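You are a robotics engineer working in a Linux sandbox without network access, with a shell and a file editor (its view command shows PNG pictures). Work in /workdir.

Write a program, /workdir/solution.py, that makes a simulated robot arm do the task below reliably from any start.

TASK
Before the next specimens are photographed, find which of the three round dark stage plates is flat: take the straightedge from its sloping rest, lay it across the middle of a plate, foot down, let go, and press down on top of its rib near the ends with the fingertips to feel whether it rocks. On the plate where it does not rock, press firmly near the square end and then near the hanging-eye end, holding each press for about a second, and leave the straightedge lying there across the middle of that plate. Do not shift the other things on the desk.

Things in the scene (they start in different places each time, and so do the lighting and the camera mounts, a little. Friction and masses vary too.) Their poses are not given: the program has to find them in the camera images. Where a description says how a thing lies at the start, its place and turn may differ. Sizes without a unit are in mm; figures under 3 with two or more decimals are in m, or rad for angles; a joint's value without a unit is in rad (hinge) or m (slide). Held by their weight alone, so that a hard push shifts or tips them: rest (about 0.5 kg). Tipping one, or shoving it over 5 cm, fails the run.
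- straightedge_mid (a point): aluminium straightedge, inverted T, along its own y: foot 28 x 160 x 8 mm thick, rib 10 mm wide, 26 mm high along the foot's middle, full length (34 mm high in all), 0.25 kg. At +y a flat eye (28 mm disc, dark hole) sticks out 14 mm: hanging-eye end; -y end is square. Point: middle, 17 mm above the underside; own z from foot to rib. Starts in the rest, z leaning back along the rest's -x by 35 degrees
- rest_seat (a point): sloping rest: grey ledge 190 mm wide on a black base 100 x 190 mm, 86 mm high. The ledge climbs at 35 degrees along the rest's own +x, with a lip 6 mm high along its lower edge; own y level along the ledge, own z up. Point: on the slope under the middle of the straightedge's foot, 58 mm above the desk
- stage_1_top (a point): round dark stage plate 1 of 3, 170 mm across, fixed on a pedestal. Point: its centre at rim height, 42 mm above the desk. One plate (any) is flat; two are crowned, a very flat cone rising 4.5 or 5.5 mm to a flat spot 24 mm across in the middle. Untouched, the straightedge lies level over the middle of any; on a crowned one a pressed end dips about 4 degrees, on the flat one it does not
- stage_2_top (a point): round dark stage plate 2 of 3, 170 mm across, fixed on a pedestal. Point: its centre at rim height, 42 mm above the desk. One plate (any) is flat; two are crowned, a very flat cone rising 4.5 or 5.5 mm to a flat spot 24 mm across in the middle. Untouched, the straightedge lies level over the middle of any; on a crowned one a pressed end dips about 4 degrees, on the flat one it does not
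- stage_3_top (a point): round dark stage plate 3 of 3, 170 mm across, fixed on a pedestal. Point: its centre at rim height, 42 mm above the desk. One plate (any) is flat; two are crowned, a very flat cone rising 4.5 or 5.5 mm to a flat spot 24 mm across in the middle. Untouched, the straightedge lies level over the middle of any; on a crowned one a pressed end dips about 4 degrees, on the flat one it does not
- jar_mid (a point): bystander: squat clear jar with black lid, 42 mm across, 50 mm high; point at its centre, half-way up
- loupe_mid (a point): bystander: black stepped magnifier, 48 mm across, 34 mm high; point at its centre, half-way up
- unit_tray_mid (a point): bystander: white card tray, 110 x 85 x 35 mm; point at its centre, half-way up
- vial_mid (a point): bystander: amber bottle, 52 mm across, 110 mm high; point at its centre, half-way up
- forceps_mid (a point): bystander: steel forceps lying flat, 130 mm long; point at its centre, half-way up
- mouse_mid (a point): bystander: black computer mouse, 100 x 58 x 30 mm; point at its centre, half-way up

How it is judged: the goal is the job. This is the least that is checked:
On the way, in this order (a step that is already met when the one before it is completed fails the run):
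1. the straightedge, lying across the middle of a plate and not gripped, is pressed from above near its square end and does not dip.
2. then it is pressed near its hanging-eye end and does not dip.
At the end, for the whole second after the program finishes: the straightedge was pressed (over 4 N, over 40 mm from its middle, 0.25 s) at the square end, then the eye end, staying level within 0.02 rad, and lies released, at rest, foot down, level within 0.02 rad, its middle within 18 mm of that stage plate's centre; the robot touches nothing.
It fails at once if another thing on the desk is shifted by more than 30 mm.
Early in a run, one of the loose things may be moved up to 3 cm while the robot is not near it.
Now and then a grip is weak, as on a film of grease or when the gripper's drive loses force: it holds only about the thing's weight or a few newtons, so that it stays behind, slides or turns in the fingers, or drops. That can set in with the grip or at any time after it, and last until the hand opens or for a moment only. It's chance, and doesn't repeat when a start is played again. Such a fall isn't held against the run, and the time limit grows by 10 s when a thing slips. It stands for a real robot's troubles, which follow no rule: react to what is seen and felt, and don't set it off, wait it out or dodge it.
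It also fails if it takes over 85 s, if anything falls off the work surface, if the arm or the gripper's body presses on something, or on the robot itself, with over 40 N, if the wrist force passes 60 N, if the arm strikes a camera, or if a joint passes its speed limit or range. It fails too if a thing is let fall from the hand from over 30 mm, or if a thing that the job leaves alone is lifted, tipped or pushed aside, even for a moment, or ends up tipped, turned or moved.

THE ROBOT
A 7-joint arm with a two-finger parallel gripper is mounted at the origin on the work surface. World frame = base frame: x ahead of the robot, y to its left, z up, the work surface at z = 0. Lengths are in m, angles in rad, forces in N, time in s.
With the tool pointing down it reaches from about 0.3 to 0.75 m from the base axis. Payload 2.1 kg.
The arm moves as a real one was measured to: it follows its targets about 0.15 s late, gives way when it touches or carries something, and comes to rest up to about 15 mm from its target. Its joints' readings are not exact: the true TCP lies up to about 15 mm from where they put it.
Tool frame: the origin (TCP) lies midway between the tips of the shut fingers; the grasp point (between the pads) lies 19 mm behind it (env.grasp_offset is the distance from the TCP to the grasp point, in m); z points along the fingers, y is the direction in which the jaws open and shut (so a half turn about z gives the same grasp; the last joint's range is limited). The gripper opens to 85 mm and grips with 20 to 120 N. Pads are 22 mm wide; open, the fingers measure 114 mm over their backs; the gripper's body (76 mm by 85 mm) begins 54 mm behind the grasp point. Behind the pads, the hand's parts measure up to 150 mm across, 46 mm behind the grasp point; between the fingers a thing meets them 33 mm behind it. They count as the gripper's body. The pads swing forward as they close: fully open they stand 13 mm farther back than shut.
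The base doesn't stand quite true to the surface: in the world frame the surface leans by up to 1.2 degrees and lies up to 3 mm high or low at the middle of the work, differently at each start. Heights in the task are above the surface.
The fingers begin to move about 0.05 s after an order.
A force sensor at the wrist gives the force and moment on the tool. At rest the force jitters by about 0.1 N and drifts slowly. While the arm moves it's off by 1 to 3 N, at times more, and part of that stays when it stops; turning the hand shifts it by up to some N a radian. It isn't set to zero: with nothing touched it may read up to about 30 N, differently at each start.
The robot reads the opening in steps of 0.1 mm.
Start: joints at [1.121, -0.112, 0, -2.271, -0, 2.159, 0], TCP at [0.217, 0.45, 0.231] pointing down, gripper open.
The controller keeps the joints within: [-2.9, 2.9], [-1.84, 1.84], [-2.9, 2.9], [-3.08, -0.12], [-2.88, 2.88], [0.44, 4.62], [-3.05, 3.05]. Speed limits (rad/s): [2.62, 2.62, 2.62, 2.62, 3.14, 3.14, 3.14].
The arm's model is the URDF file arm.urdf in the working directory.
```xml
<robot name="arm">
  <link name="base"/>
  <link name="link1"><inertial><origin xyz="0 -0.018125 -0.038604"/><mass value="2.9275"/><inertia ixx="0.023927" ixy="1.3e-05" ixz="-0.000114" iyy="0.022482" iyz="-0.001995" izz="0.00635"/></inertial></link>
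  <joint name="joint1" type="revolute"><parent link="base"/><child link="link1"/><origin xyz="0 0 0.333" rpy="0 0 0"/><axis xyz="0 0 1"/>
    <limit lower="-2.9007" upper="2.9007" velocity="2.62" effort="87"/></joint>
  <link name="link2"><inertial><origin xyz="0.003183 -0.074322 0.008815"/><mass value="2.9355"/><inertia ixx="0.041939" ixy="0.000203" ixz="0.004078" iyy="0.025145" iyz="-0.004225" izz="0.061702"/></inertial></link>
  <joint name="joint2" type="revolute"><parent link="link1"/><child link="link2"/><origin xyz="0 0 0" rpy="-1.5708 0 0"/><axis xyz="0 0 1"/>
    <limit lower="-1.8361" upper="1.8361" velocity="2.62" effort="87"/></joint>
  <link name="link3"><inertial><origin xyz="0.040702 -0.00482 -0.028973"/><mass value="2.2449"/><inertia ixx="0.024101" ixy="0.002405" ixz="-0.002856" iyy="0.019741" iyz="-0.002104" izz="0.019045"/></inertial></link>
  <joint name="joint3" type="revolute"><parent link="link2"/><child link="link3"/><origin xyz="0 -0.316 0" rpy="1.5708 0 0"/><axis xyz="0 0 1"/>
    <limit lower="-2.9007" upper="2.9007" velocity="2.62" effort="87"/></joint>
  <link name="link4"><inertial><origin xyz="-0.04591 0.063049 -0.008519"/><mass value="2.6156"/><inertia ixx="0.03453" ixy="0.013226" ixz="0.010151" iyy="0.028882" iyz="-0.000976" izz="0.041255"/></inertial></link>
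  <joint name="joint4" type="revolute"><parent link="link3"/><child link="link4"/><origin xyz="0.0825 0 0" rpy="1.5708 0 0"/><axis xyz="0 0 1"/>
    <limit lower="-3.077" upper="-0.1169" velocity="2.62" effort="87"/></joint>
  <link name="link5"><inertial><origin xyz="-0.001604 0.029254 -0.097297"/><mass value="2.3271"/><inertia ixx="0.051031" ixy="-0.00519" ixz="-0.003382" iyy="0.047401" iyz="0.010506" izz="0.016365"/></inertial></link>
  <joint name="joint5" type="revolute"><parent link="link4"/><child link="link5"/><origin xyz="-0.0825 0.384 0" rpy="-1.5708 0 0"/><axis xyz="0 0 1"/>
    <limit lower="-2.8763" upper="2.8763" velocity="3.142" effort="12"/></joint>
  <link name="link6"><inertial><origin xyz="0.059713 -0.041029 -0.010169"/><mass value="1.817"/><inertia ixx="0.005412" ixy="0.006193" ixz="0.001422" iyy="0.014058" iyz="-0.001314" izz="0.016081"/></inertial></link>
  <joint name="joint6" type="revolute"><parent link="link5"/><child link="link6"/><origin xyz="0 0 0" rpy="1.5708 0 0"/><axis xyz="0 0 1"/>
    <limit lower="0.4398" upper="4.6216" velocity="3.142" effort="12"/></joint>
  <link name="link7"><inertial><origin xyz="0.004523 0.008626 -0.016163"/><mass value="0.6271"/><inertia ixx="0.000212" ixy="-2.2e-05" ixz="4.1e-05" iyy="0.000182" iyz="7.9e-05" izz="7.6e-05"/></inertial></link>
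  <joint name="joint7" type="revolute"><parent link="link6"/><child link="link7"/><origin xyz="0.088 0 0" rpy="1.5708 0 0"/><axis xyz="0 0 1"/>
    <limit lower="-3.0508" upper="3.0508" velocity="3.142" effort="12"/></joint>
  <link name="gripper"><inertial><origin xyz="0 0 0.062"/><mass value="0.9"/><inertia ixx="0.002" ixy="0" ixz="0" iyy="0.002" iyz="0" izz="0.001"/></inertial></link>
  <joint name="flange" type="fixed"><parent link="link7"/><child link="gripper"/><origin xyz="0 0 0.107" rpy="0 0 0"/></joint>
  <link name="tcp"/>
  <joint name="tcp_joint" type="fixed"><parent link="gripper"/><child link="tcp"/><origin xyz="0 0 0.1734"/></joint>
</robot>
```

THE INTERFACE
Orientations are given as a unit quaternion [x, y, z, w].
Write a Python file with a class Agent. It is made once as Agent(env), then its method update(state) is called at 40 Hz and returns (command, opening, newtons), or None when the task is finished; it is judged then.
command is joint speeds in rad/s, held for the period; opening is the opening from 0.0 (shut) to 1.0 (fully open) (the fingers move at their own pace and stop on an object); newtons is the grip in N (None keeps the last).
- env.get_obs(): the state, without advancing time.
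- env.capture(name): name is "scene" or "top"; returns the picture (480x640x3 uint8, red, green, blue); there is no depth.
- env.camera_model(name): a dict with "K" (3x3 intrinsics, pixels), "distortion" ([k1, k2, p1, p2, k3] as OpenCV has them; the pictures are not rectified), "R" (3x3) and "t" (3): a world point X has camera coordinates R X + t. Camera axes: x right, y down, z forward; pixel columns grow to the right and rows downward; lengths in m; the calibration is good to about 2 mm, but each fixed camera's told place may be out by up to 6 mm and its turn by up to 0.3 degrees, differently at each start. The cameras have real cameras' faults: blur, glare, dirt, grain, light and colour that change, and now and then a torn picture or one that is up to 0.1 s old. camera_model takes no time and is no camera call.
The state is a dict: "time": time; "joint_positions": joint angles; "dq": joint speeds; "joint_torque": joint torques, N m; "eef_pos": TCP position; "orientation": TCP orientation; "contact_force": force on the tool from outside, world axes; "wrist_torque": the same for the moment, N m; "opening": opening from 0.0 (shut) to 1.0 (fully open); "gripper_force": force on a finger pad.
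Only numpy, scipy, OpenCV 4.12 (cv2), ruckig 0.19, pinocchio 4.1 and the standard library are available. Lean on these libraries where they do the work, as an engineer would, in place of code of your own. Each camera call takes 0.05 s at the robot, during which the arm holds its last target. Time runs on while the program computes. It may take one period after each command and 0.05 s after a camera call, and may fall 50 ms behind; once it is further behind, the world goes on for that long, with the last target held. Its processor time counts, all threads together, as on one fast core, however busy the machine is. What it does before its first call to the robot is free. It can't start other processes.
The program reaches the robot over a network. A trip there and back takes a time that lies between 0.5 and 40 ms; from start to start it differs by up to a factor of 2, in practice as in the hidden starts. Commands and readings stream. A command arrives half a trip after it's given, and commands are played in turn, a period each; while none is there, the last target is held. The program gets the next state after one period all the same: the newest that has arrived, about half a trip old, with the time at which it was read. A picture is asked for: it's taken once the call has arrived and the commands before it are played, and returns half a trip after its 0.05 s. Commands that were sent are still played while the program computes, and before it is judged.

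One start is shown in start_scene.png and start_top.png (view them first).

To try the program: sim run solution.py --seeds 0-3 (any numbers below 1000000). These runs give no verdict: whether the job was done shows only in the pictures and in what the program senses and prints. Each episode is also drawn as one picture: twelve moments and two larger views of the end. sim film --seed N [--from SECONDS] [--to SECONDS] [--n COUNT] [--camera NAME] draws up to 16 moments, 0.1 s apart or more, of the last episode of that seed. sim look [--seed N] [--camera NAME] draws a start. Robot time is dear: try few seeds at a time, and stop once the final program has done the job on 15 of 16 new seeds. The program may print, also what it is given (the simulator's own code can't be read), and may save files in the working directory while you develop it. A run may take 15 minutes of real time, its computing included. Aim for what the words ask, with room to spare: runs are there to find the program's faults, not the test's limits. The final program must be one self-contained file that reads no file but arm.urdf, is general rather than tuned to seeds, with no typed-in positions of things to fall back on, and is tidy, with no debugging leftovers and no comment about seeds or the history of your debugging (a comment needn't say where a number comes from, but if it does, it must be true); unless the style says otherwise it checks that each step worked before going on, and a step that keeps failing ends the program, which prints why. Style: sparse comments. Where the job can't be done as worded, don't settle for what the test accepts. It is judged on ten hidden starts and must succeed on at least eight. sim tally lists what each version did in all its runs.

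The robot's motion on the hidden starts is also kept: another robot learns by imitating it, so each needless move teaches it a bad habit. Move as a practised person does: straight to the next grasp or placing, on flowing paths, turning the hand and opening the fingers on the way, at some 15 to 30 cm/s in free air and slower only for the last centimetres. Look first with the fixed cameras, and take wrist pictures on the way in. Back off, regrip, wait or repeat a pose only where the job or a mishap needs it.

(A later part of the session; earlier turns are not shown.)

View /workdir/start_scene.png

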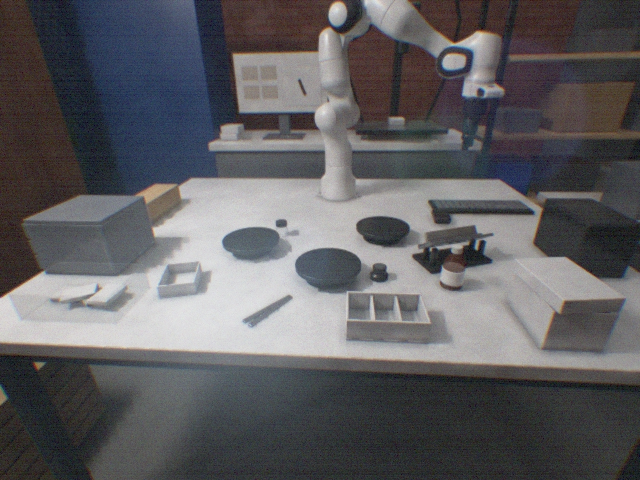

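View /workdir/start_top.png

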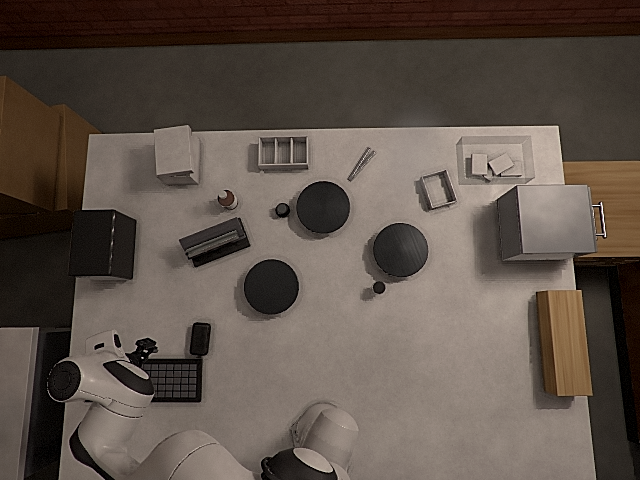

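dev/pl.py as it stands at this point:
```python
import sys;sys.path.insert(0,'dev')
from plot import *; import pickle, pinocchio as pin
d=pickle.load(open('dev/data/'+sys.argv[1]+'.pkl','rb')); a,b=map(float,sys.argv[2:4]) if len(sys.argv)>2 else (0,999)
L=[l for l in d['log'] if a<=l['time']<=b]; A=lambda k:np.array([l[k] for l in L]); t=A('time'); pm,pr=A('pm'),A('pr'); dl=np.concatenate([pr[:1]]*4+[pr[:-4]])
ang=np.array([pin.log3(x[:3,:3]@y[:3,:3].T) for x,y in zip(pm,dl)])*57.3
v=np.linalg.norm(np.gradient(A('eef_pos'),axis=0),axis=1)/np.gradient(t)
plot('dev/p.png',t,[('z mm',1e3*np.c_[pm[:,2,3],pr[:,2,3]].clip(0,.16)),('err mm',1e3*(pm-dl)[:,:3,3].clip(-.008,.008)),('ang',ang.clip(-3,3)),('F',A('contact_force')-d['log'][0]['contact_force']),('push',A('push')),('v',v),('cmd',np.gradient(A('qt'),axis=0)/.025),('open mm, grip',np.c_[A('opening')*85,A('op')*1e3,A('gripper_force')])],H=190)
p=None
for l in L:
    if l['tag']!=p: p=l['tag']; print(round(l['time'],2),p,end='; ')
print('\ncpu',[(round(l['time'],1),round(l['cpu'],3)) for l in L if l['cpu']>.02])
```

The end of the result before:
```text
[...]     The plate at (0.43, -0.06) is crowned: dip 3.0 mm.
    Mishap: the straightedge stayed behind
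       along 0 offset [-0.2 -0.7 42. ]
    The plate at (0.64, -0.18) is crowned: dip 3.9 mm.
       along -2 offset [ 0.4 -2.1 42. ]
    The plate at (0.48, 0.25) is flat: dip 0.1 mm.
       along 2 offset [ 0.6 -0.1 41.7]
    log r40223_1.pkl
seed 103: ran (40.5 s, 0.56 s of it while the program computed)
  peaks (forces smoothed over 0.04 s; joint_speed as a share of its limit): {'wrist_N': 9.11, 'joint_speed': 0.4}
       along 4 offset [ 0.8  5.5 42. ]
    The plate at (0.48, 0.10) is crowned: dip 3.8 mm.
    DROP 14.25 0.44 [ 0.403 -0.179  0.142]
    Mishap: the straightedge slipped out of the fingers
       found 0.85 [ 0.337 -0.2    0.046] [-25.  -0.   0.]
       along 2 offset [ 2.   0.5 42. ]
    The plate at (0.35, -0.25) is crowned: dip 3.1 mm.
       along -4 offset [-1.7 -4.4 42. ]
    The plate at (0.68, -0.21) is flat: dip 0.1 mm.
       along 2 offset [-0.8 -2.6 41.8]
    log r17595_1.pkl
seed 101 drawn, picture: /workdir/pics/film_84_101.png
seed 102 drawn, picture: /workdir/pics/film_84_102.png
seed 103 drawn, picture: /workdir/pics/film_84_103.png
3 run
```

```bash
cd /workdir; python3 dev/pl.py r36805_1 3 16
```

View /workdir/dev/p.png

```bash
cd /workdir; cat solution.py
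```

```text
3.02 grasp/grasp/move; 4.09 grasp/grasp/close; 4.47 lay_on/carry/land/move; 7.87 lay_on/carry/land/settle/bear; 8.14 lay_on/carry/move; 9.09 lay_on/carry/bear; 9.39 lay_on/release/wait; 9.49 lay_on/move; 10.07 lay_on/wait; 10.17 grasp/grasp/move; 11.11 grasp/grasp/close; 11.48 lay_on/carry/land/move; 11.51 lay_on/carry/land/settle/bear; 12.51 lay_on/release/wait; 12.61 lay_on/move; 13.23 lay_on/wait; 13.33 press_ends/wait; 13.6 press_ends/land/move; 14.15 press_ends/land/settle/bear; 14.3 press_ends/land/move; 15.45 press_ends/land/settle/bear; 15.62 press_ends/bear; 
cpu [(10.2, 0.031), (13.3, 0.039)]
```

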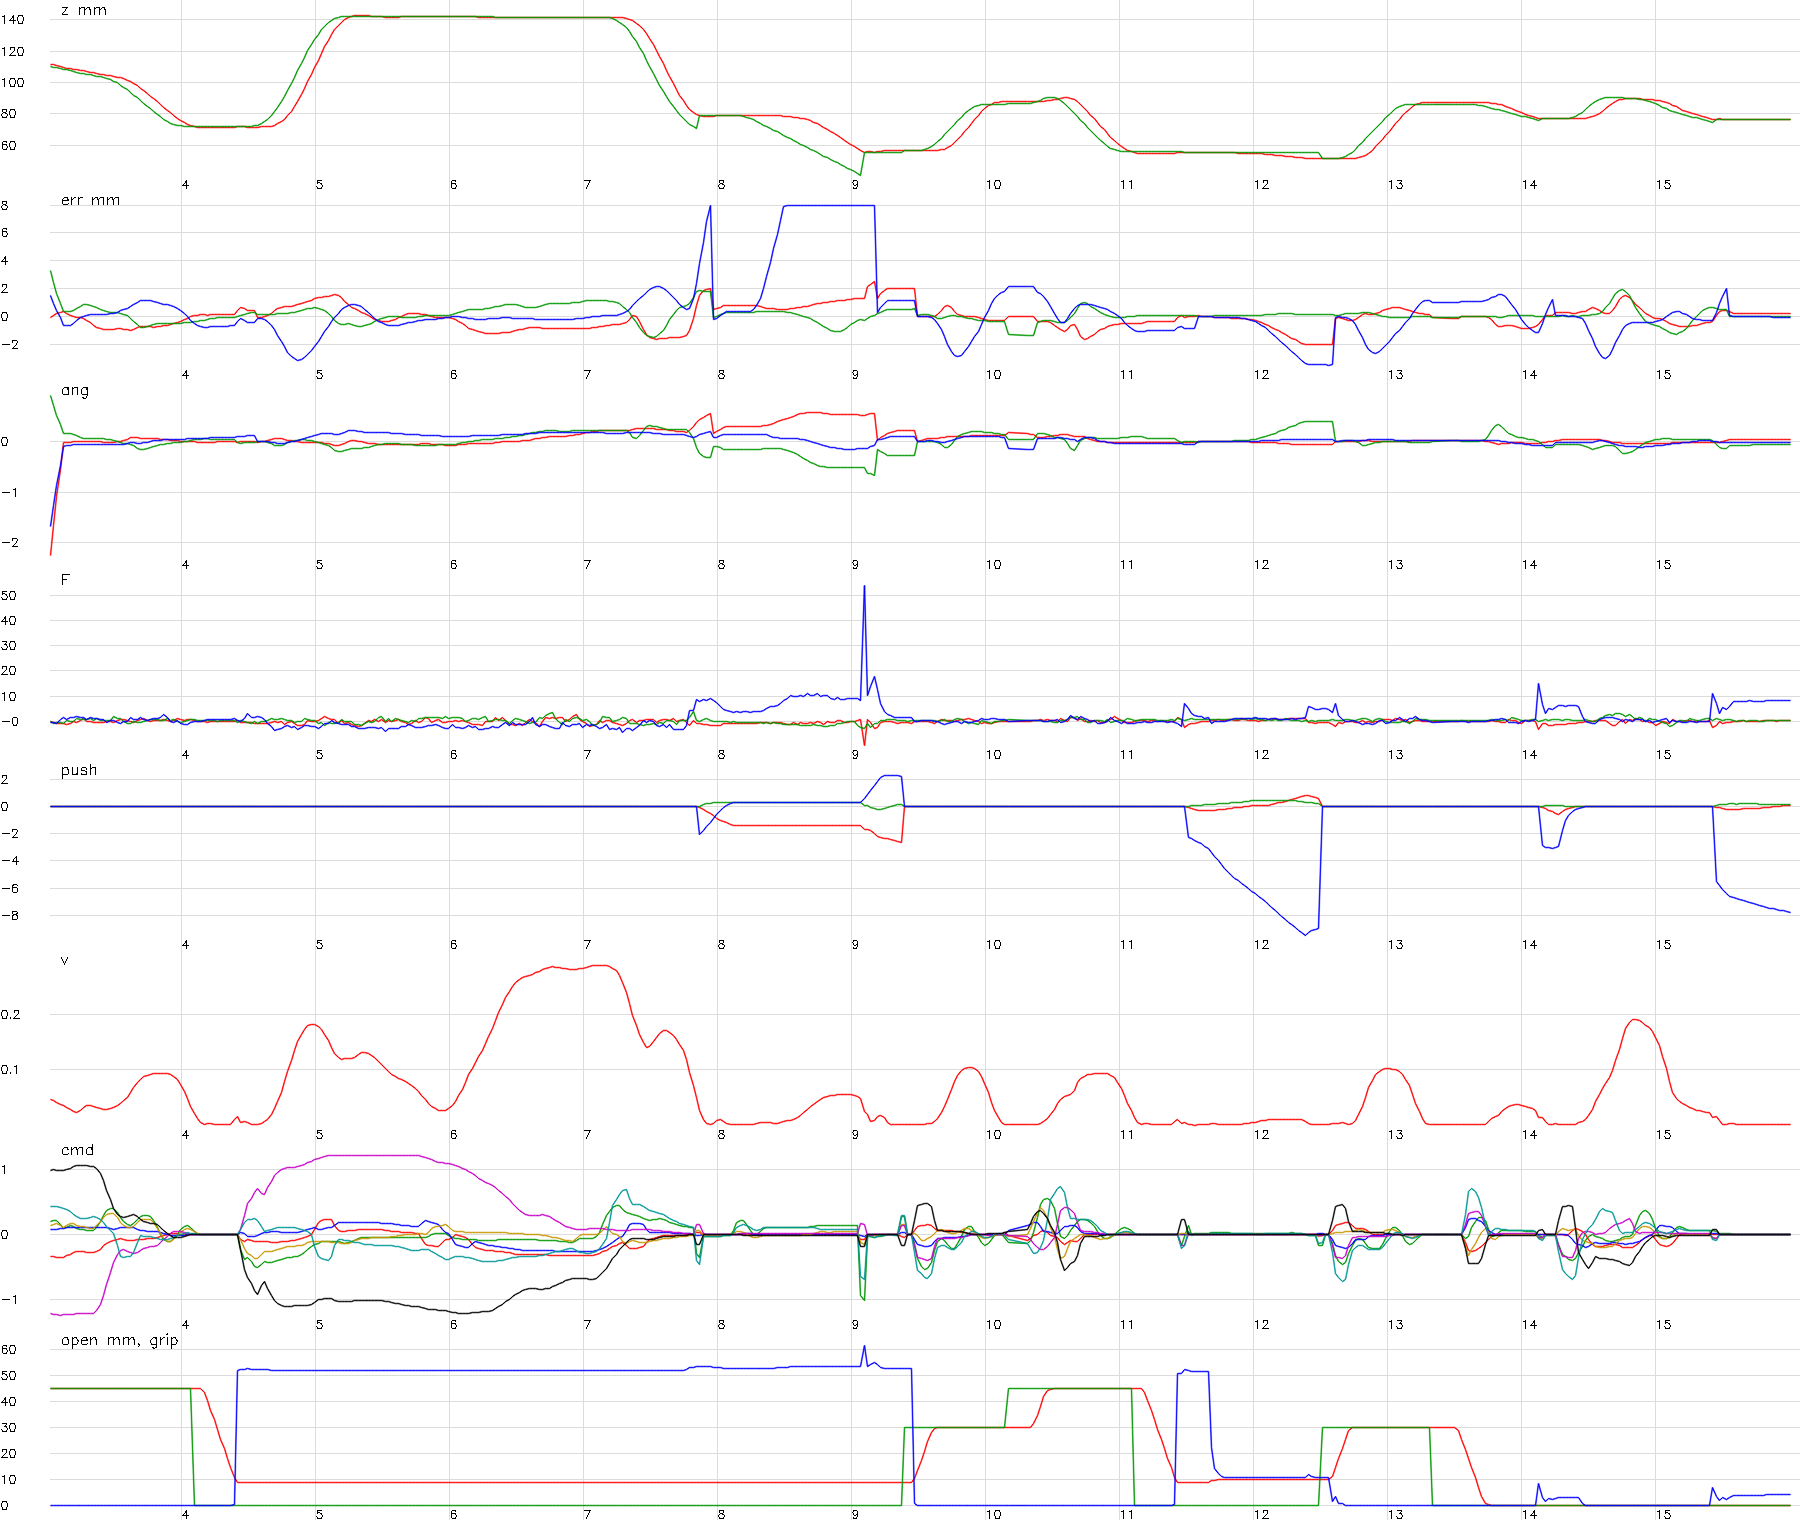

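```text
"""Find the flat stage plate by trying a straightedge on each plate and feeling whether it rocks.

Lengths are in m and poses are in the desk's frame, unless a name or comment says otherwise.
"""
from collections import deque

import cv2
import numpy as np
import pinocchio as pin
from scipy.spatial.transform import Rotation

cv2.setNumThreads(1)

DT = 0.025
UP = np.array([0.0, 0.0, 1.0])
CAMERAS = ("top", "scene")

PLATE_TOP, PLATE_RADIUS, CROWN = 0.042, 0.085, 0.005
SEAT_HEIGHT, LEAN = 0.058, np.radians(35)
RIB_TOP, RIB_WIDTH, BAR_WEIGHT = 0.034, 0.010, 2.45
BAR_MIDDLE = 0.017 * UP
ON_SIDE, TIP_BACK = np.radians([109, 37])  # its roll when fallen over, and one from which it drops upright
STROKE = 0.085

GRIP_HEIGHT = 0.014     # fingertips above the straightedge's underside
GRIP_FORCE = 50.0
CLEAR_OPENING = 0.045
CARRY_HEIGHT = 0.128    # underside, above the tallest thing on the desk
PRESS_AT = 0.070
TOUCH_FORCE, PRESS_FORCE = 5.0, 9.0
ONE_END_ROCKS, BOTH_ENDS_ROCK = 0.0018, 0.0014  # one end alone may also lie lower by the desk's lean
OFF_CENTRE = 0.009
MOST_MISHAPS = 6
FAST, BRISK, NEAR, CREEP = 0.28, 0.17, 0.09, 0.022


class Failure(Exception):
    """The job cannot go on."""


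class Mishap(Exception):
    """The straightedge is not where it was thought to be."""


# ---------------------------------------------------------------- geometry

def turn(x=0.0, y=0.0, z=0.0):
    return pin.exp3(np.array([x, y, z], float))


def frame(position, rotation=np.eye(3)):
    return pin.SE3(rotation, np.array(position, float))


def raised(where, height, up=UP):
    return frame(where.translation + height * up, where.rotation)


def at_height(where, height):
    return raised(where, height - where.translation[2])


def bearing(vector):
    return np.arctan2(vector[1], vector[0])


def apart(a, b):
    """Horizontal distance between two frames."""
    return np.linalg.norm((a.translation - b.translation)[:2])


def neutral_hand(position):
    """The hand pointing down with the last joint at mid-range."""
    return frame(position, turn(z=bearing(position)) @ turn(x=np.pi))


def twist(hand):
    """The last joint's angle for a hand that points roughly down."""
    return -bearing(turn(z=-bearing(hand.translation)) @ hand.rotation[:, 0])


def standing(place):
    """The frame on the desk at (x, y, yaw)."""
    return frame((place[0], place[1], 0), turn(z=place[2]))


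def level(position, y_axis):
    return frame(position, turn(z=np.arctan2(-y_axis[0], y_axis[1])))


# ---------------------------------------------------------------- shapes: lists of convex parts, given in mm

def box(xs, ys, zs):
    return np.array([[x, y, z] for x in xs for y in ys for z in zs]) / 1000


def drum(radius, zs, y=0.0, sides=24):
    angles = np.arange(sides) * 2 * np.pi / sides
    return np.array([[radius * np.cos(a), y + radius * np.sin(a), z] for a in angles for z in zs]) / 1000


def placed(parts, where):
    return [part @ where.rotation.T + where.translation for part in parts]


def gripper_shape(width):
    def link(a, b, half_width, half_thickness):
        reach = np.array([-half_thickness, half_thickness])
        return np.vstack([box((-half_width, half_width), y + reach, z + reach) for y, z in (a, b)])

    gap = 500 * width
    swing = np.arcsin((gap - 5) / 57)
    inner_root, outer_root = np.array([12.7, -103.0]), np.array([28.6, -105.5])
    joint = inner_root + 57 * np.array([np.sin(swing), np.cos(swing)])
    knuckle = outer_root + 32 * np.array([np.cos(0.59 - swing), np.sin(0.59 - swing)])
    heel, tip = joint + (17, -4.5), joint[1] + 43
    pad = np.vstack([box((-9, 9), (gap, gap + 7), (tip,)), box((-9, 9), (gap, gap + 10), (tip - 14, tip - 40))])
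    finger = [pad, link(inner_root, joint - (0, 6), 14, 6), link(outer_root, knuckle, 5, 5),
              link(knuckle, heel, 12, 4), link(joint, heel, 10, 4)]
    palm = np.vstack([box((-11, 11), (-36, 36), (-132, -102)), box((-11, 11), (-18, 18), (-75,))])
    body = np.vstack([drum(35.5, (-173, -129)), drum(25, (-122,))])
    return finger + [part * (1, -1, 1) for part in finger] + [palm, body]


def bar_edges():
    """Short pieces of the straightedge's edges, as (middle, end) pairs."""
    arc = [(14 * np.cos(a), 80 + 14 * np.sin(a)) for a in np.linspace(0, np.pi, 7)]
    foot, rib = [(14, -80), *arc, (-14, -80), (14, -80)], [(5, -80), (5, 80), (-5, 80), (-5, -80), (5, -80)]
    lines = [[(x, y, z) for x, y in loop] for loop, z in ((foot, 0), (foot, 8), (rib, 34))]
    lines += [[(x, y, 8), (x, y, 34)] for x, y in rib[:4]] + [[(x, -80, 0), (x, -80, 8)] for x in (-14, 14)]
    pieces = []
    for line in lines:
        for a, b in zip(np.array(line), np.array(line[1:])):
            points = np.linspace(a, b, 2 * int(np.linalg.norm(b - a) / 7 + 1) + 1)
            pieces += zip(points[1::2], points[2::2])
    return np.array(pieces) / 1000


BAR_EDGES = bar_edges()
SEAT = frame((0, 0, SEAT_HEIGHT), turn(y=-LEAN))
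BAR = [box((-14, 14), (-80, 80), (0, 8)), box((-5, 5), (-80, 80), (8, 34)), drum(14, (0, 8), 80, 12)]
REST = ([box((-42, 58), (-95, 95), (0, 10))]
        + [box((x - 7, x + 7), (y - 7, y + 7), (10, 50 + 0.7 * x)) for x in (-3, 24) for y in (-75, 75)]
        + placed([box((-22, 47), (-95, 95), (-7, 0)), box((-22, -14), (-95, 95), (0, 6))] + BAR, SEAT))
PLATE = [drum(84, (30, 41), sides=40), drum(60, (-1, 9)), drum(50, (0, 31))]
WRIST = [drum(46, (-365, -174))] + placed([box((0, 90), (-32, 32), (-215, -174))], frame((0, 0, 0), turn(z=np.pi / 4)))
WRIST_CAP = placed([drum(33.2, (0,))], frame((0.001, 0, -0.352), turn(y=-0.21)))  # in the hand's frame at joint 7 = 0


# ---------------------------------------------------------------- seeing

def sample(image, pixels):
    return cv2.remap(image, pixels.astype(np.float32), None, cv2.INTER_LINEAR)


def square_grid(reach, step):
    line = np.arange(-reach, reach + step / 2, step)
    return np.stack(np.meshgrid(line, line), -1).reshape(-1, 2)


class Picture:
    """The median of a few frames, and its contrast gradient."""

    def __init__(self, frames):
        greys = [cv2.cvtColor(image, cv2.COLOR_RGB2GRAY) for image in frames]
        if len(greys) == 3:
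            a, b, c = greys
            greys = [np.maximum(np.minimum(a, b), np.minimum(np.maximum(a, b), c))]
        self.grey = cv2.GaussianBlur(greys[0].astype(np.float32), (0, 0), 0.7)
        level = 8 * (cv2.blur(self.grey, (7, 7)) + 10)
        self.gradient = cv2.merge([cv2.Sobel(self.grey, -1, 1, 0) / level, cv2.Sobel(self.grey, -1, 0, 1) / level])

    def edges(self, points, normals, shifts):
        """For each shift and outline point, 0 to 1: how clearly it is darker inside than outside."""
        g = sample(self.gradient, points + shifts[:, None])
        across = g[..., 0] * normals[:, 0] + g[..., 1] * normals[:, 1]
        along = g[..., 0] * normals[:, 1] - g[..., 1] * normals[:, 0]
        return np.tanh(np.maximum(across - 0.5 * np.abs(along), 0) / 0.2)

    def match(self, points, normals, reach):
        """Best shift of an outline in pixels, its score, and the shift's covariance."""
        shift = np.zeros(2)
        for grid in square_grid(reach, 1.0), square_grid(0.8, 0.2):
            edges = self.edges(points, normals, shift + grid)
            best = edges.sum(1).argmax()
            shift = shift + grid[best]
        support = (normals.T * edges[best]) @ normals + 0.01 * np.eye(2)
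        return shift, edges[best].mean(), 0.3 ** 2 * np.eye(2) + np.linalg.inv(support)


def outline(project, parts, hiding=(), spacing=1.5):
    """Points and outward normals on the silhouette of `parts`, less what `hiding` covers."""
    points, normals, walls = [], [], []
    for index, part in enumerate([*parts, *hiding]):
        hull = cv2.convexHull(project(part).astype(np.float32))[:, 0]
        side = np.concatenate([hull[1:], hull[:1]]) - hull
        length = np.hypot(*side.T)
        side /= length[:, None]
        normal = side[:, ::-1] * np.float32([1, -1])
        walls.append((normal, (hull * normal).sum(1)))
        if index < len(parts):
            ends = np.cumsum(length)
            run = np.arange(spacing / 2, ends[-1], spacing, dtype=np.float32)
            i = np.searchsorted(ends[:-1], run)
            points.append(hull[i] + side[i] * (run - ends[i] + length[i])[:, None])
            normals.append(normal[i])
    points, normals = np.vstack(points), np.vstack(normals)
    for normal, offset in walls:
        free = [(normal @ (points + d * normals).T - offset[:, None]).max(0) > 0 for d in (0.1, 1.5)]
        points, normals = points[free[0] & free[1]], normals[free[0] & free[1]]
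    return points, normals


class Survey:
    """Kalman filter over the cameras' and joints' errors, the desk's lean, and the things' places."""

    CAMERA = {"top": slice(0, 6), "scene": slice(6, 12)}
    DESK, JOINTS, PLATES, REST = slice(12, 15), slice(15, 22), slice(22, 28), slice(28, 31)
    SPREAD = np.r_[([0.003] * 3 + [0.002] * 3) * 2, 0.002, 0.009, 0.009, 0.004, [0.005] * 3, 0.008, 0.005, 0.005, [0.03] * 8, 0.2]
    USUAL_JOINT_ERROR = (0, 0.003, 0.003, -0.009, 0.029, -0.009, 0)

    def __init__(self, model, cameras):
        self.model, self.data, self.tcp = model, model.createData(), model.getFrameId("tcp")
        self.cameras = cameras
        self.x = np.zeros(len(self.SPREAD))
        self.x[self.JOINTS] = self.USUAL_JOINT_ERROR
        self.cov = np.diag(self.SPREAD ** 2)

    def desk(self):
        rise, *lean = self.x[self.DESK]
        pivot = np.array([0.5, 0.0, 0.0])
        rotation = turn(*lean)
        return frame(pivot - rotation @ pivot + rise * UP, rotation)

    def hand(self, q):
        pin.framesForwardKinematics(self.model, self.data, q + self.x[self.JOINTS])
        return self.desk().actInv(self.data.oMf[self.tcp])

    def plate(self, index):
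        return frame([*self.x[self.PLATES].reshape(3, 2)[index], 0])

    def rest(self):
        return standing(self.x[self.REST])

    def camera(self, name):
        """The transform from the desk to a camera."""
        told, error = self.cameras[name], self.x[self.CAMERA[name]]
        return frame(error[:3], turn(*error[3:])) * frame(told["t"], np.array(told["R"])) * self.desk()

    def projector(self, name):
        view = self.camera(name)
        rotation, translation = view.rotation.T, view.translation
        K, (k1, k2, p1, p2, k3) = self.cameras[name]["K"], self.cameras[name]["distortion"]

        def project(points):
            c = points @ rotation + translation
            x, y = c[..., 0] / c[..., 2], c[..., 1] / c[..., 2]
            r = x * x + y * y
            gain = 1 + r * (k1 + r * (k2 + r * k3)) + 2 * (p1 * y + p2 * x)
            return np.stack([K[0][0] * (x * gain + p2 * r) + K[0][2], K[1][1] * (y * gain + p1 * r) + K[1][2]], -1)
        return project

    def correct(self, predict, residual, noise, involved):
        """Fold in a measurement that differs by `residual` from predict(), unless it is an outlier."""
        before, x = predict(), self.x.copy()
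        H = np.zeros((len(before), len(x)))
        for i in np.r_[involved]:
            self.x[i] += 1e-5
            H[:, i] = (predict() - before) / 1e-5
            self.x[i] = x[i]
        weight = np.linalg.inv(H @ self.cov @ H.T + noise)
        if residual @ weight @ residual > 20:
            return False
        gain = self.cov @ H.T @ weight
        self.x += gain @ residual
        self.cov -= gain @ H @ self.cov
        return True

    def sight(self, name, picture, shape, where, involved, least, reach=7, hiding=()):
        """Match `shape` at the frame where() in a picture, and correct the estimate by it."""
        points, normals = outline(self.projector(name), placed(shape, where()), hiding)
        if len(points) < 30:
            return False
        shift, score, noise = picture.match(points, normals, reach)
        centre = np.mean([part.mean(0) for part in shape], 0)
        return score > least and self.correct(lambda: self.projector(name)(where().act(centre)), shift, noise,
                                              (self.CAMERA[name], self.DESK, involved))

    def sight_cap(self, pictures, q):
        return self.sight("top", pictures["top"], WRIST_CAP, lambda: self.hand(np.r_[q[:6], 0]), self.JOINTS, 0.5, 10)

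    def sight_hand(self, pictures, q, gap):
        """True if both cameras saw the hand."""
        def gripper(name, least, reach):
            return self.sight(name, pictures[name], gripper_shape(gap), lambda: self.hand(q), self.JOINTS,
                              least, reach, placed(WRIST, self.hand(q)))

        self.cov[self.JOINTS, self.JOINTS] += 0.002 ** 2 * np.eye(7)
        above = self.sight_cap(pictures, q)
        ahead = gripper("scene", 0.35, 7)
        if self.hand(q).rotation[2, 2] > -0.95:
            above = gripper("top", 0.5, 3 if above else 7) or above
        return above and ahead

    def fit(self, picture, shape, guess, turns, reach, hiding=()):
        """Score and (x, y, yaw) of a shape's best match near a guess in the top picture."""
        project = self.projector("top")
        points, normals = outline(project, placed(shape, standing(guess)), hiding, 2.0)
        if len(points) < 30:
            return 0.0, guess
        centre, *axes = project(np.r_[guess[:2], 0.04] + 0.01 * np.vstack([np.zeros(3), np.eye(3)[:2]]))
        scale = (axes - centre) / 0.01
        fits = []
        for angle in turns:
            spin = (np.linalg.inv(scale) @ turn(z=-angle)[:2, :2] @ scale).astype(np.float32)
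            shift, score, _ = picture.match((points - centre) @ spin + centre, normals @ spin, reach)
            fits.append((score, tuple(guess + np.r_[shift @ np.linalg.inv(scale), angle])))
        score, fit = max(fits)
        return score, np.array(fit)

    def sight_rest(self, pictures, hiding=()):
        """Find the rest afresh, within some 4 cm of where it was; True if both cameras agree on it."""
        _, guess = self.fit(pictures["top"], REST, self.x[self.REST], (-0.16, -0.08, 0, 0.08, 0.16), 13, hiding)
        _, guess = self.fit(pictures["top"], REST, guess, (-0.04, -0.02, 0, 0.02, 0.04), 1, hiding)
        score, guess = self.fit(pictures["top"], REST, guess, (-0.008, 0, 0.008), 1, hiding)
        if score < 0.4:
            return False
        self.x[self.REST] = guess
        self.cov[self.REST, :] = self.cov[:, self.REST] = 0
        self.cov[self.REST, self.REST] = np.diag([0.03, 0.03, 0.01]) ** 2
        self.sight("top", pictures["top"], REST, self.rest, self.REST, 0.3, 2, hiding)
        return self.sight("scene", pictures["scene"], REST, self.rest, self.REST, 0.25, 7, hiding)

    def find_things(self, pictures):
        """Search the reachable desk for the plates and the rest."""
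        cell = 0.004
        plan = np.stack(np.meshgrid(np.arange(0.05, 0.92, cell), np.arange(-0.75, 0.75, cell), PLATE_TOP), -1)[:, :, 0]
        light = np.log(sample(pictures["top"].grey, self.projector("top")(plan)) + 10)
< truncated lines 339-676 >
...m(self):
        return self.survey.hand(self.arm.q)

    def hand_parts(self):
        return placed(gripper_shape(self.gap) + WRIST, self.hand())

    def finder(self, pictures):
        return BarFinder(self.survey, self.before, pictures, self.hand_parts())

    def holding(self):
        return 0.4 * RIB_WIDTH < self.gap < 1.3 * RIB_WIDTH

    def bumped(self, up, limit):
        """Whether the force along `up` has just risen; keeps the reading from before as the zero."""
        forces = np.array(self.forces)
        self.unloaded = np.median(forces[:-4], 0)
        return ((forces[-2:] - self.unloaded) @ up).min() > limit

    # ---- motions

    def wait(self, seconds):
        for _ in range(round(seconds / DT)):
            yield

    def move(self, waypoints, blend=0.4, until=lambda: False, touching=False):
        """Run through the waypoints; True if until() cut in, with the arm still under way."""
        self.arm.touching = touching
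        self.arm.path = deque(self.arm.plan(waypoints, blend))
        while self.arm.path:
            if until():
                return True
            yield
        return False

    def land(self, waypoints, goal, margin, force, blend=0.3, up=UP, abort=lambda: False):
        """Follow the waypoints, creep down through `goal` and bear on what is met; False if nothing is."""
        def met():
            away = self.hand().translation - goal.translation
            in_line = np.linalg.norm(away - (away @ up) * up) < 0.01
            return abort() or (in_line and self.bumped(up, 2.5 if away @ up < margin else 7.0))

        waypoints = waypoints + [(raised(goal, margin, up), NEAR), (raised(goal, -0.02, up), CREEP)]
        if not (yield from self.move(waypoints, blend, met)) or abort():
            return False
        self.arm.halt(self.q)
        self.arm.touching = True
        self.arm.push = -0.6 * force * up
        return (yield from self.settle(force, up))

    def bear(self, force, seconds, up=UP):
        """Hold a force on what the hand has landed on, with none sideways."""
        for _ in range(round(seconds / DT)):
            error = np.clip(self.forces[-1] - self.unloaded - force * up, -4, 4)
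            self.arm.push = np.clip(self.arm.push + 3 * DT * error, -20, 20)
            yield

    def settle(self, force, up=UP):
        """Bear down until the force is there and the hand sinks no further."""
        heights = deque(maxlen=6)
        for _ in range(round(2.5 / DT)):
            yield from self.bear(force, DT, up)
            heights.append(self.hand().translation @ up)
            firm = ((np.array(self.forces)[-4:] - self.unloaded) @ up).min() > 0.6 * force
            if firm and len(heights) == heights.maxlen and np.ptp(heights) < 0.0003:
                return True
        return False

    def close(self):
        """Shut the fingers, letting the hand be drawn to what they meet."""
        self.opening, self.arm.touching = 0.0, True
        first, gaps = self.gap, deque(maxlen=3)
        for _ in range(round(1.2 / DT)):
            yield
            gaps.append(self.gap)
            if len(gaps) == gaps.maxlen and self.gap < first - 0.002 and np.ptp(gaps) < 0.0004:
                break
        self.arm.halt(self.q)

    def release(self, opening):
        self.arm.halt(self.q)
        self.arm.push = np.zeros(3)
        self.opening = opening
        yield from self.wait(0.1)

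    # ---- steps; `bar` is the straightedge's own frame, with its origin under the middle of the foot

    def over(self, bar, height, along=0.0):
        """The hand's frame with its fingertips at `height` above the straightedge's underside."""
        return bar * frame((0, along, height), self.grip)

    def approach(self, bar):
        """Bring the open hand to a halt short of the rib, where the cameras can compare the two."""
        grips = [turn(z=side * np.pi / 2) @ turn(x=np.pi) for side in (1, -1)]
        self.grip = min(grips, key=lambda grip: self.arm.posture(bar * frame(GRIP_HEIGHT * UP, grip))[0])
        self.opening = CLEAR_OPENING
        hover = self.over(bar, 0.075)
        yield from self.move([(at_height(hover, max(hover.translation[2] + 0.04, 0.15)), FAST), (hover, BRISK)], 0.5)
        yield from self.wait(0.2)

    def approach_rest(self):
        """The straightedge's frame in the rest, seen again from close by in case the rest has moved."""
        survey = self.survey
        yield from self.approach(survey.rest() * SEAT)
        for _ in range(2):
            pictures = self.look()
            rest_seen = survey.sight_rest(pictures, self.hand_parts())
            if survey.sight_hand(pictures, self.q, self.gap) and rest_seen:
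                break
            yield
        # Aim a little up the slope, so that the fingers draw the foot away from the lip.
        return survey.rest() * SEAT * frame((0.0015, 0, 0))

    def grasp(self, bar):
        """From nearby, hop over the rib, go down on either side of it and close."""
        def height():
            return bar.actInv(self.hand().translation)[2]

        def blocked():
            if height() > RIB_TOP + 0.004:
                self.opening = CLEAR_OPENING
            return self.gap > 0.8 * CLEAR_OPENING and self.bumped(bar.rotation[:, 2], 7.0)

        clear = RIB_TOP + 0.018
        path = [(self.over(bar, clear), NEAR), (self.over(bar, GRIP_HEIGHT), NEAR)]
        if height() < clear - 0.005:
            path[:1] = [(raised(self.aim(), clear - height()), NEAR), (self.over(bar, clear), BRISK)]
        if (yield from self.move(path, 0.3, blocked)):
            self.arm.halt(self.q)
            if height() > RIB_TOP - 0.008:
                raise Mishap("the fingers came down on something")
        yield from self.close()
        if self.gap > 2 * RIB_WIDTH:
            self.note("the fingers caught the foot")
            self.opening = CLEAR_OPENING
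            yield from self.wait(0.15)
            yield from self.move([(raised(self.aim(), 0.009, bar.rotation[:, 2]), NEAR)], 0.3)
            yield from self.close()
        if not self.holding() or self.gap < 0.75 * RIB_WIDTH:
            raise Mishap(f"the fingers closed to {1000 * self.gap:.0f} mm, not on the rib")

    def carry(self, goal, by=()):
        """Lift the straightedge, take the hand to `goal` and set it down; False if it stays behind."""
        start, height = self.aim(), CARRY_HEIGHT + GRIP_HEIGHT
        if apart(start, goal) < PLATE_RADIUS and not by:
            height = max(start.translation[2], goal.translation[2]) + 0.03
        path = [(at_height(start, height), BRISK), *[(at_height(where, height), FAST) for where in (*by, goal)],
                (raised(goal, 0.025), BRISK)]
        self.arm.load = BAR_WEIGHT
        landed = yield from self.land(path, goal, 0.008, 4.0, 0.45, abort=lambda: not self.holding())
        if landed and not by and self.hand().translation[2] > goal.translation[2] + 0.006:
            # Down early: it may have turned in the fingers, so bed it level.
            yield from self.move([(raised(goal, -0.03), 2 * CREEP)], 0.2,
                                 lambda: (self.forces[-1] - self.unloaded)[2] > 20, touching=True)
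            self.arm.halt(self.q)
            yield from self.bear(4.0, 0.3)
        self.arm.load = 0.0
        if landed and self.holding():
            return True
        hand = self.hand()
        self.last_known = hand * frame((0, 0, 0), self.grip.T)
        self.arm.brake()
        yield from self.wait(len(self.arm.path) * DT)
        if self.holding():
            raise Failure("could not feel the plate under the straightedge")
        if np.linalg.norm(hand.translation - start.translation) < 0.045:
            return False
        raise Mishap("the straightedge slipped out of the fingers")

    def lay_on(self, plate):
        """Lay the gripped straightedge across a plate and let go; its frame, or None if it stayed behind."""
        start = self.aim()
        goal = self.over(level(plate.translation + (PLATE_TOP + CROWN) * UP, start.rotation @ self.grip[1]), GRIP_HEIGHT)
        needed = twist(start) + bearing(goal.translation) - bearing(start.translation)
        if not (yield from self.carry(goal * frame((0, 0, 0), turn(z=np.clip(needed, -2.5, 2.5) - needed)))):
            return None
        laid = self.q
        yield from self.release(0.03)
        height = max(self.hand().translation[2] + 0.028, PLATE_TOP + RIB_TOP + 0.01)
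        yield from self.move([(at_height(self.aim(), height), NEAR)], 0.25)
        yield from self.wait(0.1)
        pictures = self.look()
        self.survey.sight_hand(pictures, self.q, self.gap)
        hand = self.survey.hand(laid)
        bar = at_height(level(hand.translation, hand.rotation @ self.grip[1]), PLATE_TOP)
        return self.finder({"scene": pictures["scene"]}).centred(bar)

    def press_ends(self, bar):
        """The straightedge's frame as felt, and how far below its middle each pressed end sank."""
        self.opening = 0.0
        yield from self.wait(0.15)
        goal = self.over(bar, RIB_TOP)
        if not (yield from self.land([], goal, self.aim().translation[2] - goal.translation[2], TOUCH_FORCE, 0.2)):
            raise Mishap("the fingertips did not find the rib")
        top = self.hand().translation[2]
        bar = at_height(bar, top - RIB_TOP)
        dips = []
        for along, limit in (-PRESS_AT, ONE_END_ROCKS), (PRESS_AT, BOTH_ENDS_ROCK):
            goal = self.over(bar, RIB_TOP, along)
            hop = [(at_height(self.aim(), top + 0.014), NEAR), (raised(goal, 0.012), BRISK)]
            if not (yield from self.land(hop, goal, 0.006, PRESS_FORCE)):
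                raise Mishap("the fingertips missed the end of the rib")
            dips.append(top - self.hand().translation[2])
            if np.mean(dips) <= limit:
                yield from self.bear(PRESS_FORCE, 1.0)
                dips[-1] = top - self.hand().translation[2]
            if not -ONE_END_ROCKS < dips[-1] < 2 * CROWN:
                raise Mishap("the rib's end is not at the height it should be")
            if np.mean(dips) > limit:
                break
        return bar, dips

    def search(self):
        """Draw the hand out of the cameras' way, find the straightedge, and come back over its rib."""
        self.opening = CLEAR_OPENING
        here = self.aim()
        back = neutral_hand(turn(z=bearing(here.translation)) @ (0.32, 0, 0.22))
        yield from self.move([(at_height(here, max(here.translation[2], 0.14)), BRISK), (back, FAST)])
        yield from self.wait(0.2)
        score, bar = self.finder(self.look(3)).find(self.last_known)
        if score < 0.3:
            # The finder is blind over the rest.
            if apart(self.last_known, self.survey.rest()) < 0.15:
                return (yield from self.approach_rest())
            raise Mishap("the straightedge is not to be seen")
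        self.last_known = bar
        if bar.rotation[2, 2] < 0.3:
            yield from self.stand_up(bar)
            return (yield from self.search())
        yield from self.approach(bar)
        self.survey.sight_hand(self.look(), self.q, self.gap)
        return bar

    def stand_up(self, bar):
        """Take a straightedge that lies on its side by the foot's raised edge, and tip it upright on a plate."""
        side = np.sign(bar.rotation[2, 0])
        to_edge = frame((side * (0.014 - RIB_TOP), 0, 0.004), turn(y=side * np.pi / 2))
        edge = bar * to_edge
        yield from self.approach(edge)
        self.survey.sight_hand(self.look(), self.q, self.gap)
        self.opening = 0.034
        flank, up = self.over(edge, RIB_TOP - 0.009), edge.rotation[:, 2]
        if not (yield from self.land([(raised(flank, 0.025, up), NEAR)], flank, 0.008, 4.0, up=up)):
            raise Mishap("the fingers missed the fallen straightedge")
        yield from self.move([(raised(self.aim(), 0.002, up), CREEP)], 0.2)
        yield from self.close()
        if not self.holding():
            raise Mishap("the fingers did not get the foot's edge")

        # The hand ends up leaning far over, toward the base, which needs the farthest plate.
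        centre = max((self.survey.plate(i).translation for i in range(3)), key=np.linalg.norm)
        outward = turn(z=bearing(centre))
        leaning = frame(centre + outward @ (0.02, 0, PLATE_TOP + 0.011),
                        outward @ turn(z=np.pi * (side > 0)) @ turn(y=-side * TIP_BACK))
        goal = self.over(leaning * to_edge, RIB_TOP - 0.007)
        if not (yield from self.carry(goal, [neutral_hand((self.aim().translation + goal.translation) / 2)])):
            raise Mishap("the fallen straightedge stayed behind")
        self.last_known = leaning
        yield from self.release(0.014)
        yield from self.move([(raised(self.aim(), -0.03, goal.rotation[:, 2]), NEAR)], 0.3)

    def job(self):
        survey = self.survey
        for _ in range(3):
            self.before = self.look(3)
            if survey.find_things(self.before):
                break
        else:
            raise Failure("could not see the three plates and the rest")
        survey.sight_cap(self.before, self.q)
        bar = yield from self.approach_rest()
        rocked = {}
        while True:
            try:
                if bar is None:
                    bar = yield from self.search()
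                if len(rocked) == 3:
                    self.note("it rocked on all three plates")
                    del rocked[min(rocked, key=rocked.get)]
                index = min({0, 1, 2} - set(rocked), key=lambda i: apart(survey.plate(i), bar))
                self.last_known = bar
                yield from self.grasp(bar)
                laid = yield from self.lay_on(survey.plate(index))
                if laid is None:
                    self.note("the straightedge stayed behind")
                    continue
                self.last_known = bar = laid
                if apart(bar, survey.plate(index)) > OFF_CENTRE:
                    self.note("the straightedge lies off the plate's middle")
                    continue
                bar, dips = yield from self.press_ends(bar)
                flat = len(dips) == 2 and np.mean(dips) <= BOTH_ENDS_ROCK
                x, y, _ = survey.plate(index).translation
                print(f"The plate at ({x:.2f}, {y:.2f}) is {'flat' if flat else 'crowned'}: "
                      f"dip {1000 * np.mean(dips):.1f} mm.")
                if not flat:
                    rocked[index] = np.mean(dips)
                    continue
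                yield from self.move([(raised(self.aim(), 0.06), BRISK)])
                bar = self.finder(self.look(cameras=["scene"])).centred(bar)
                if apart(bar, survey.plate(index)) < 1.5 * OFF_CENTRE:
                    return
                self.note("the straightedge moved under the presses")
            except Mishap as mishap:
                self.note(mishap)
                bar = None
```

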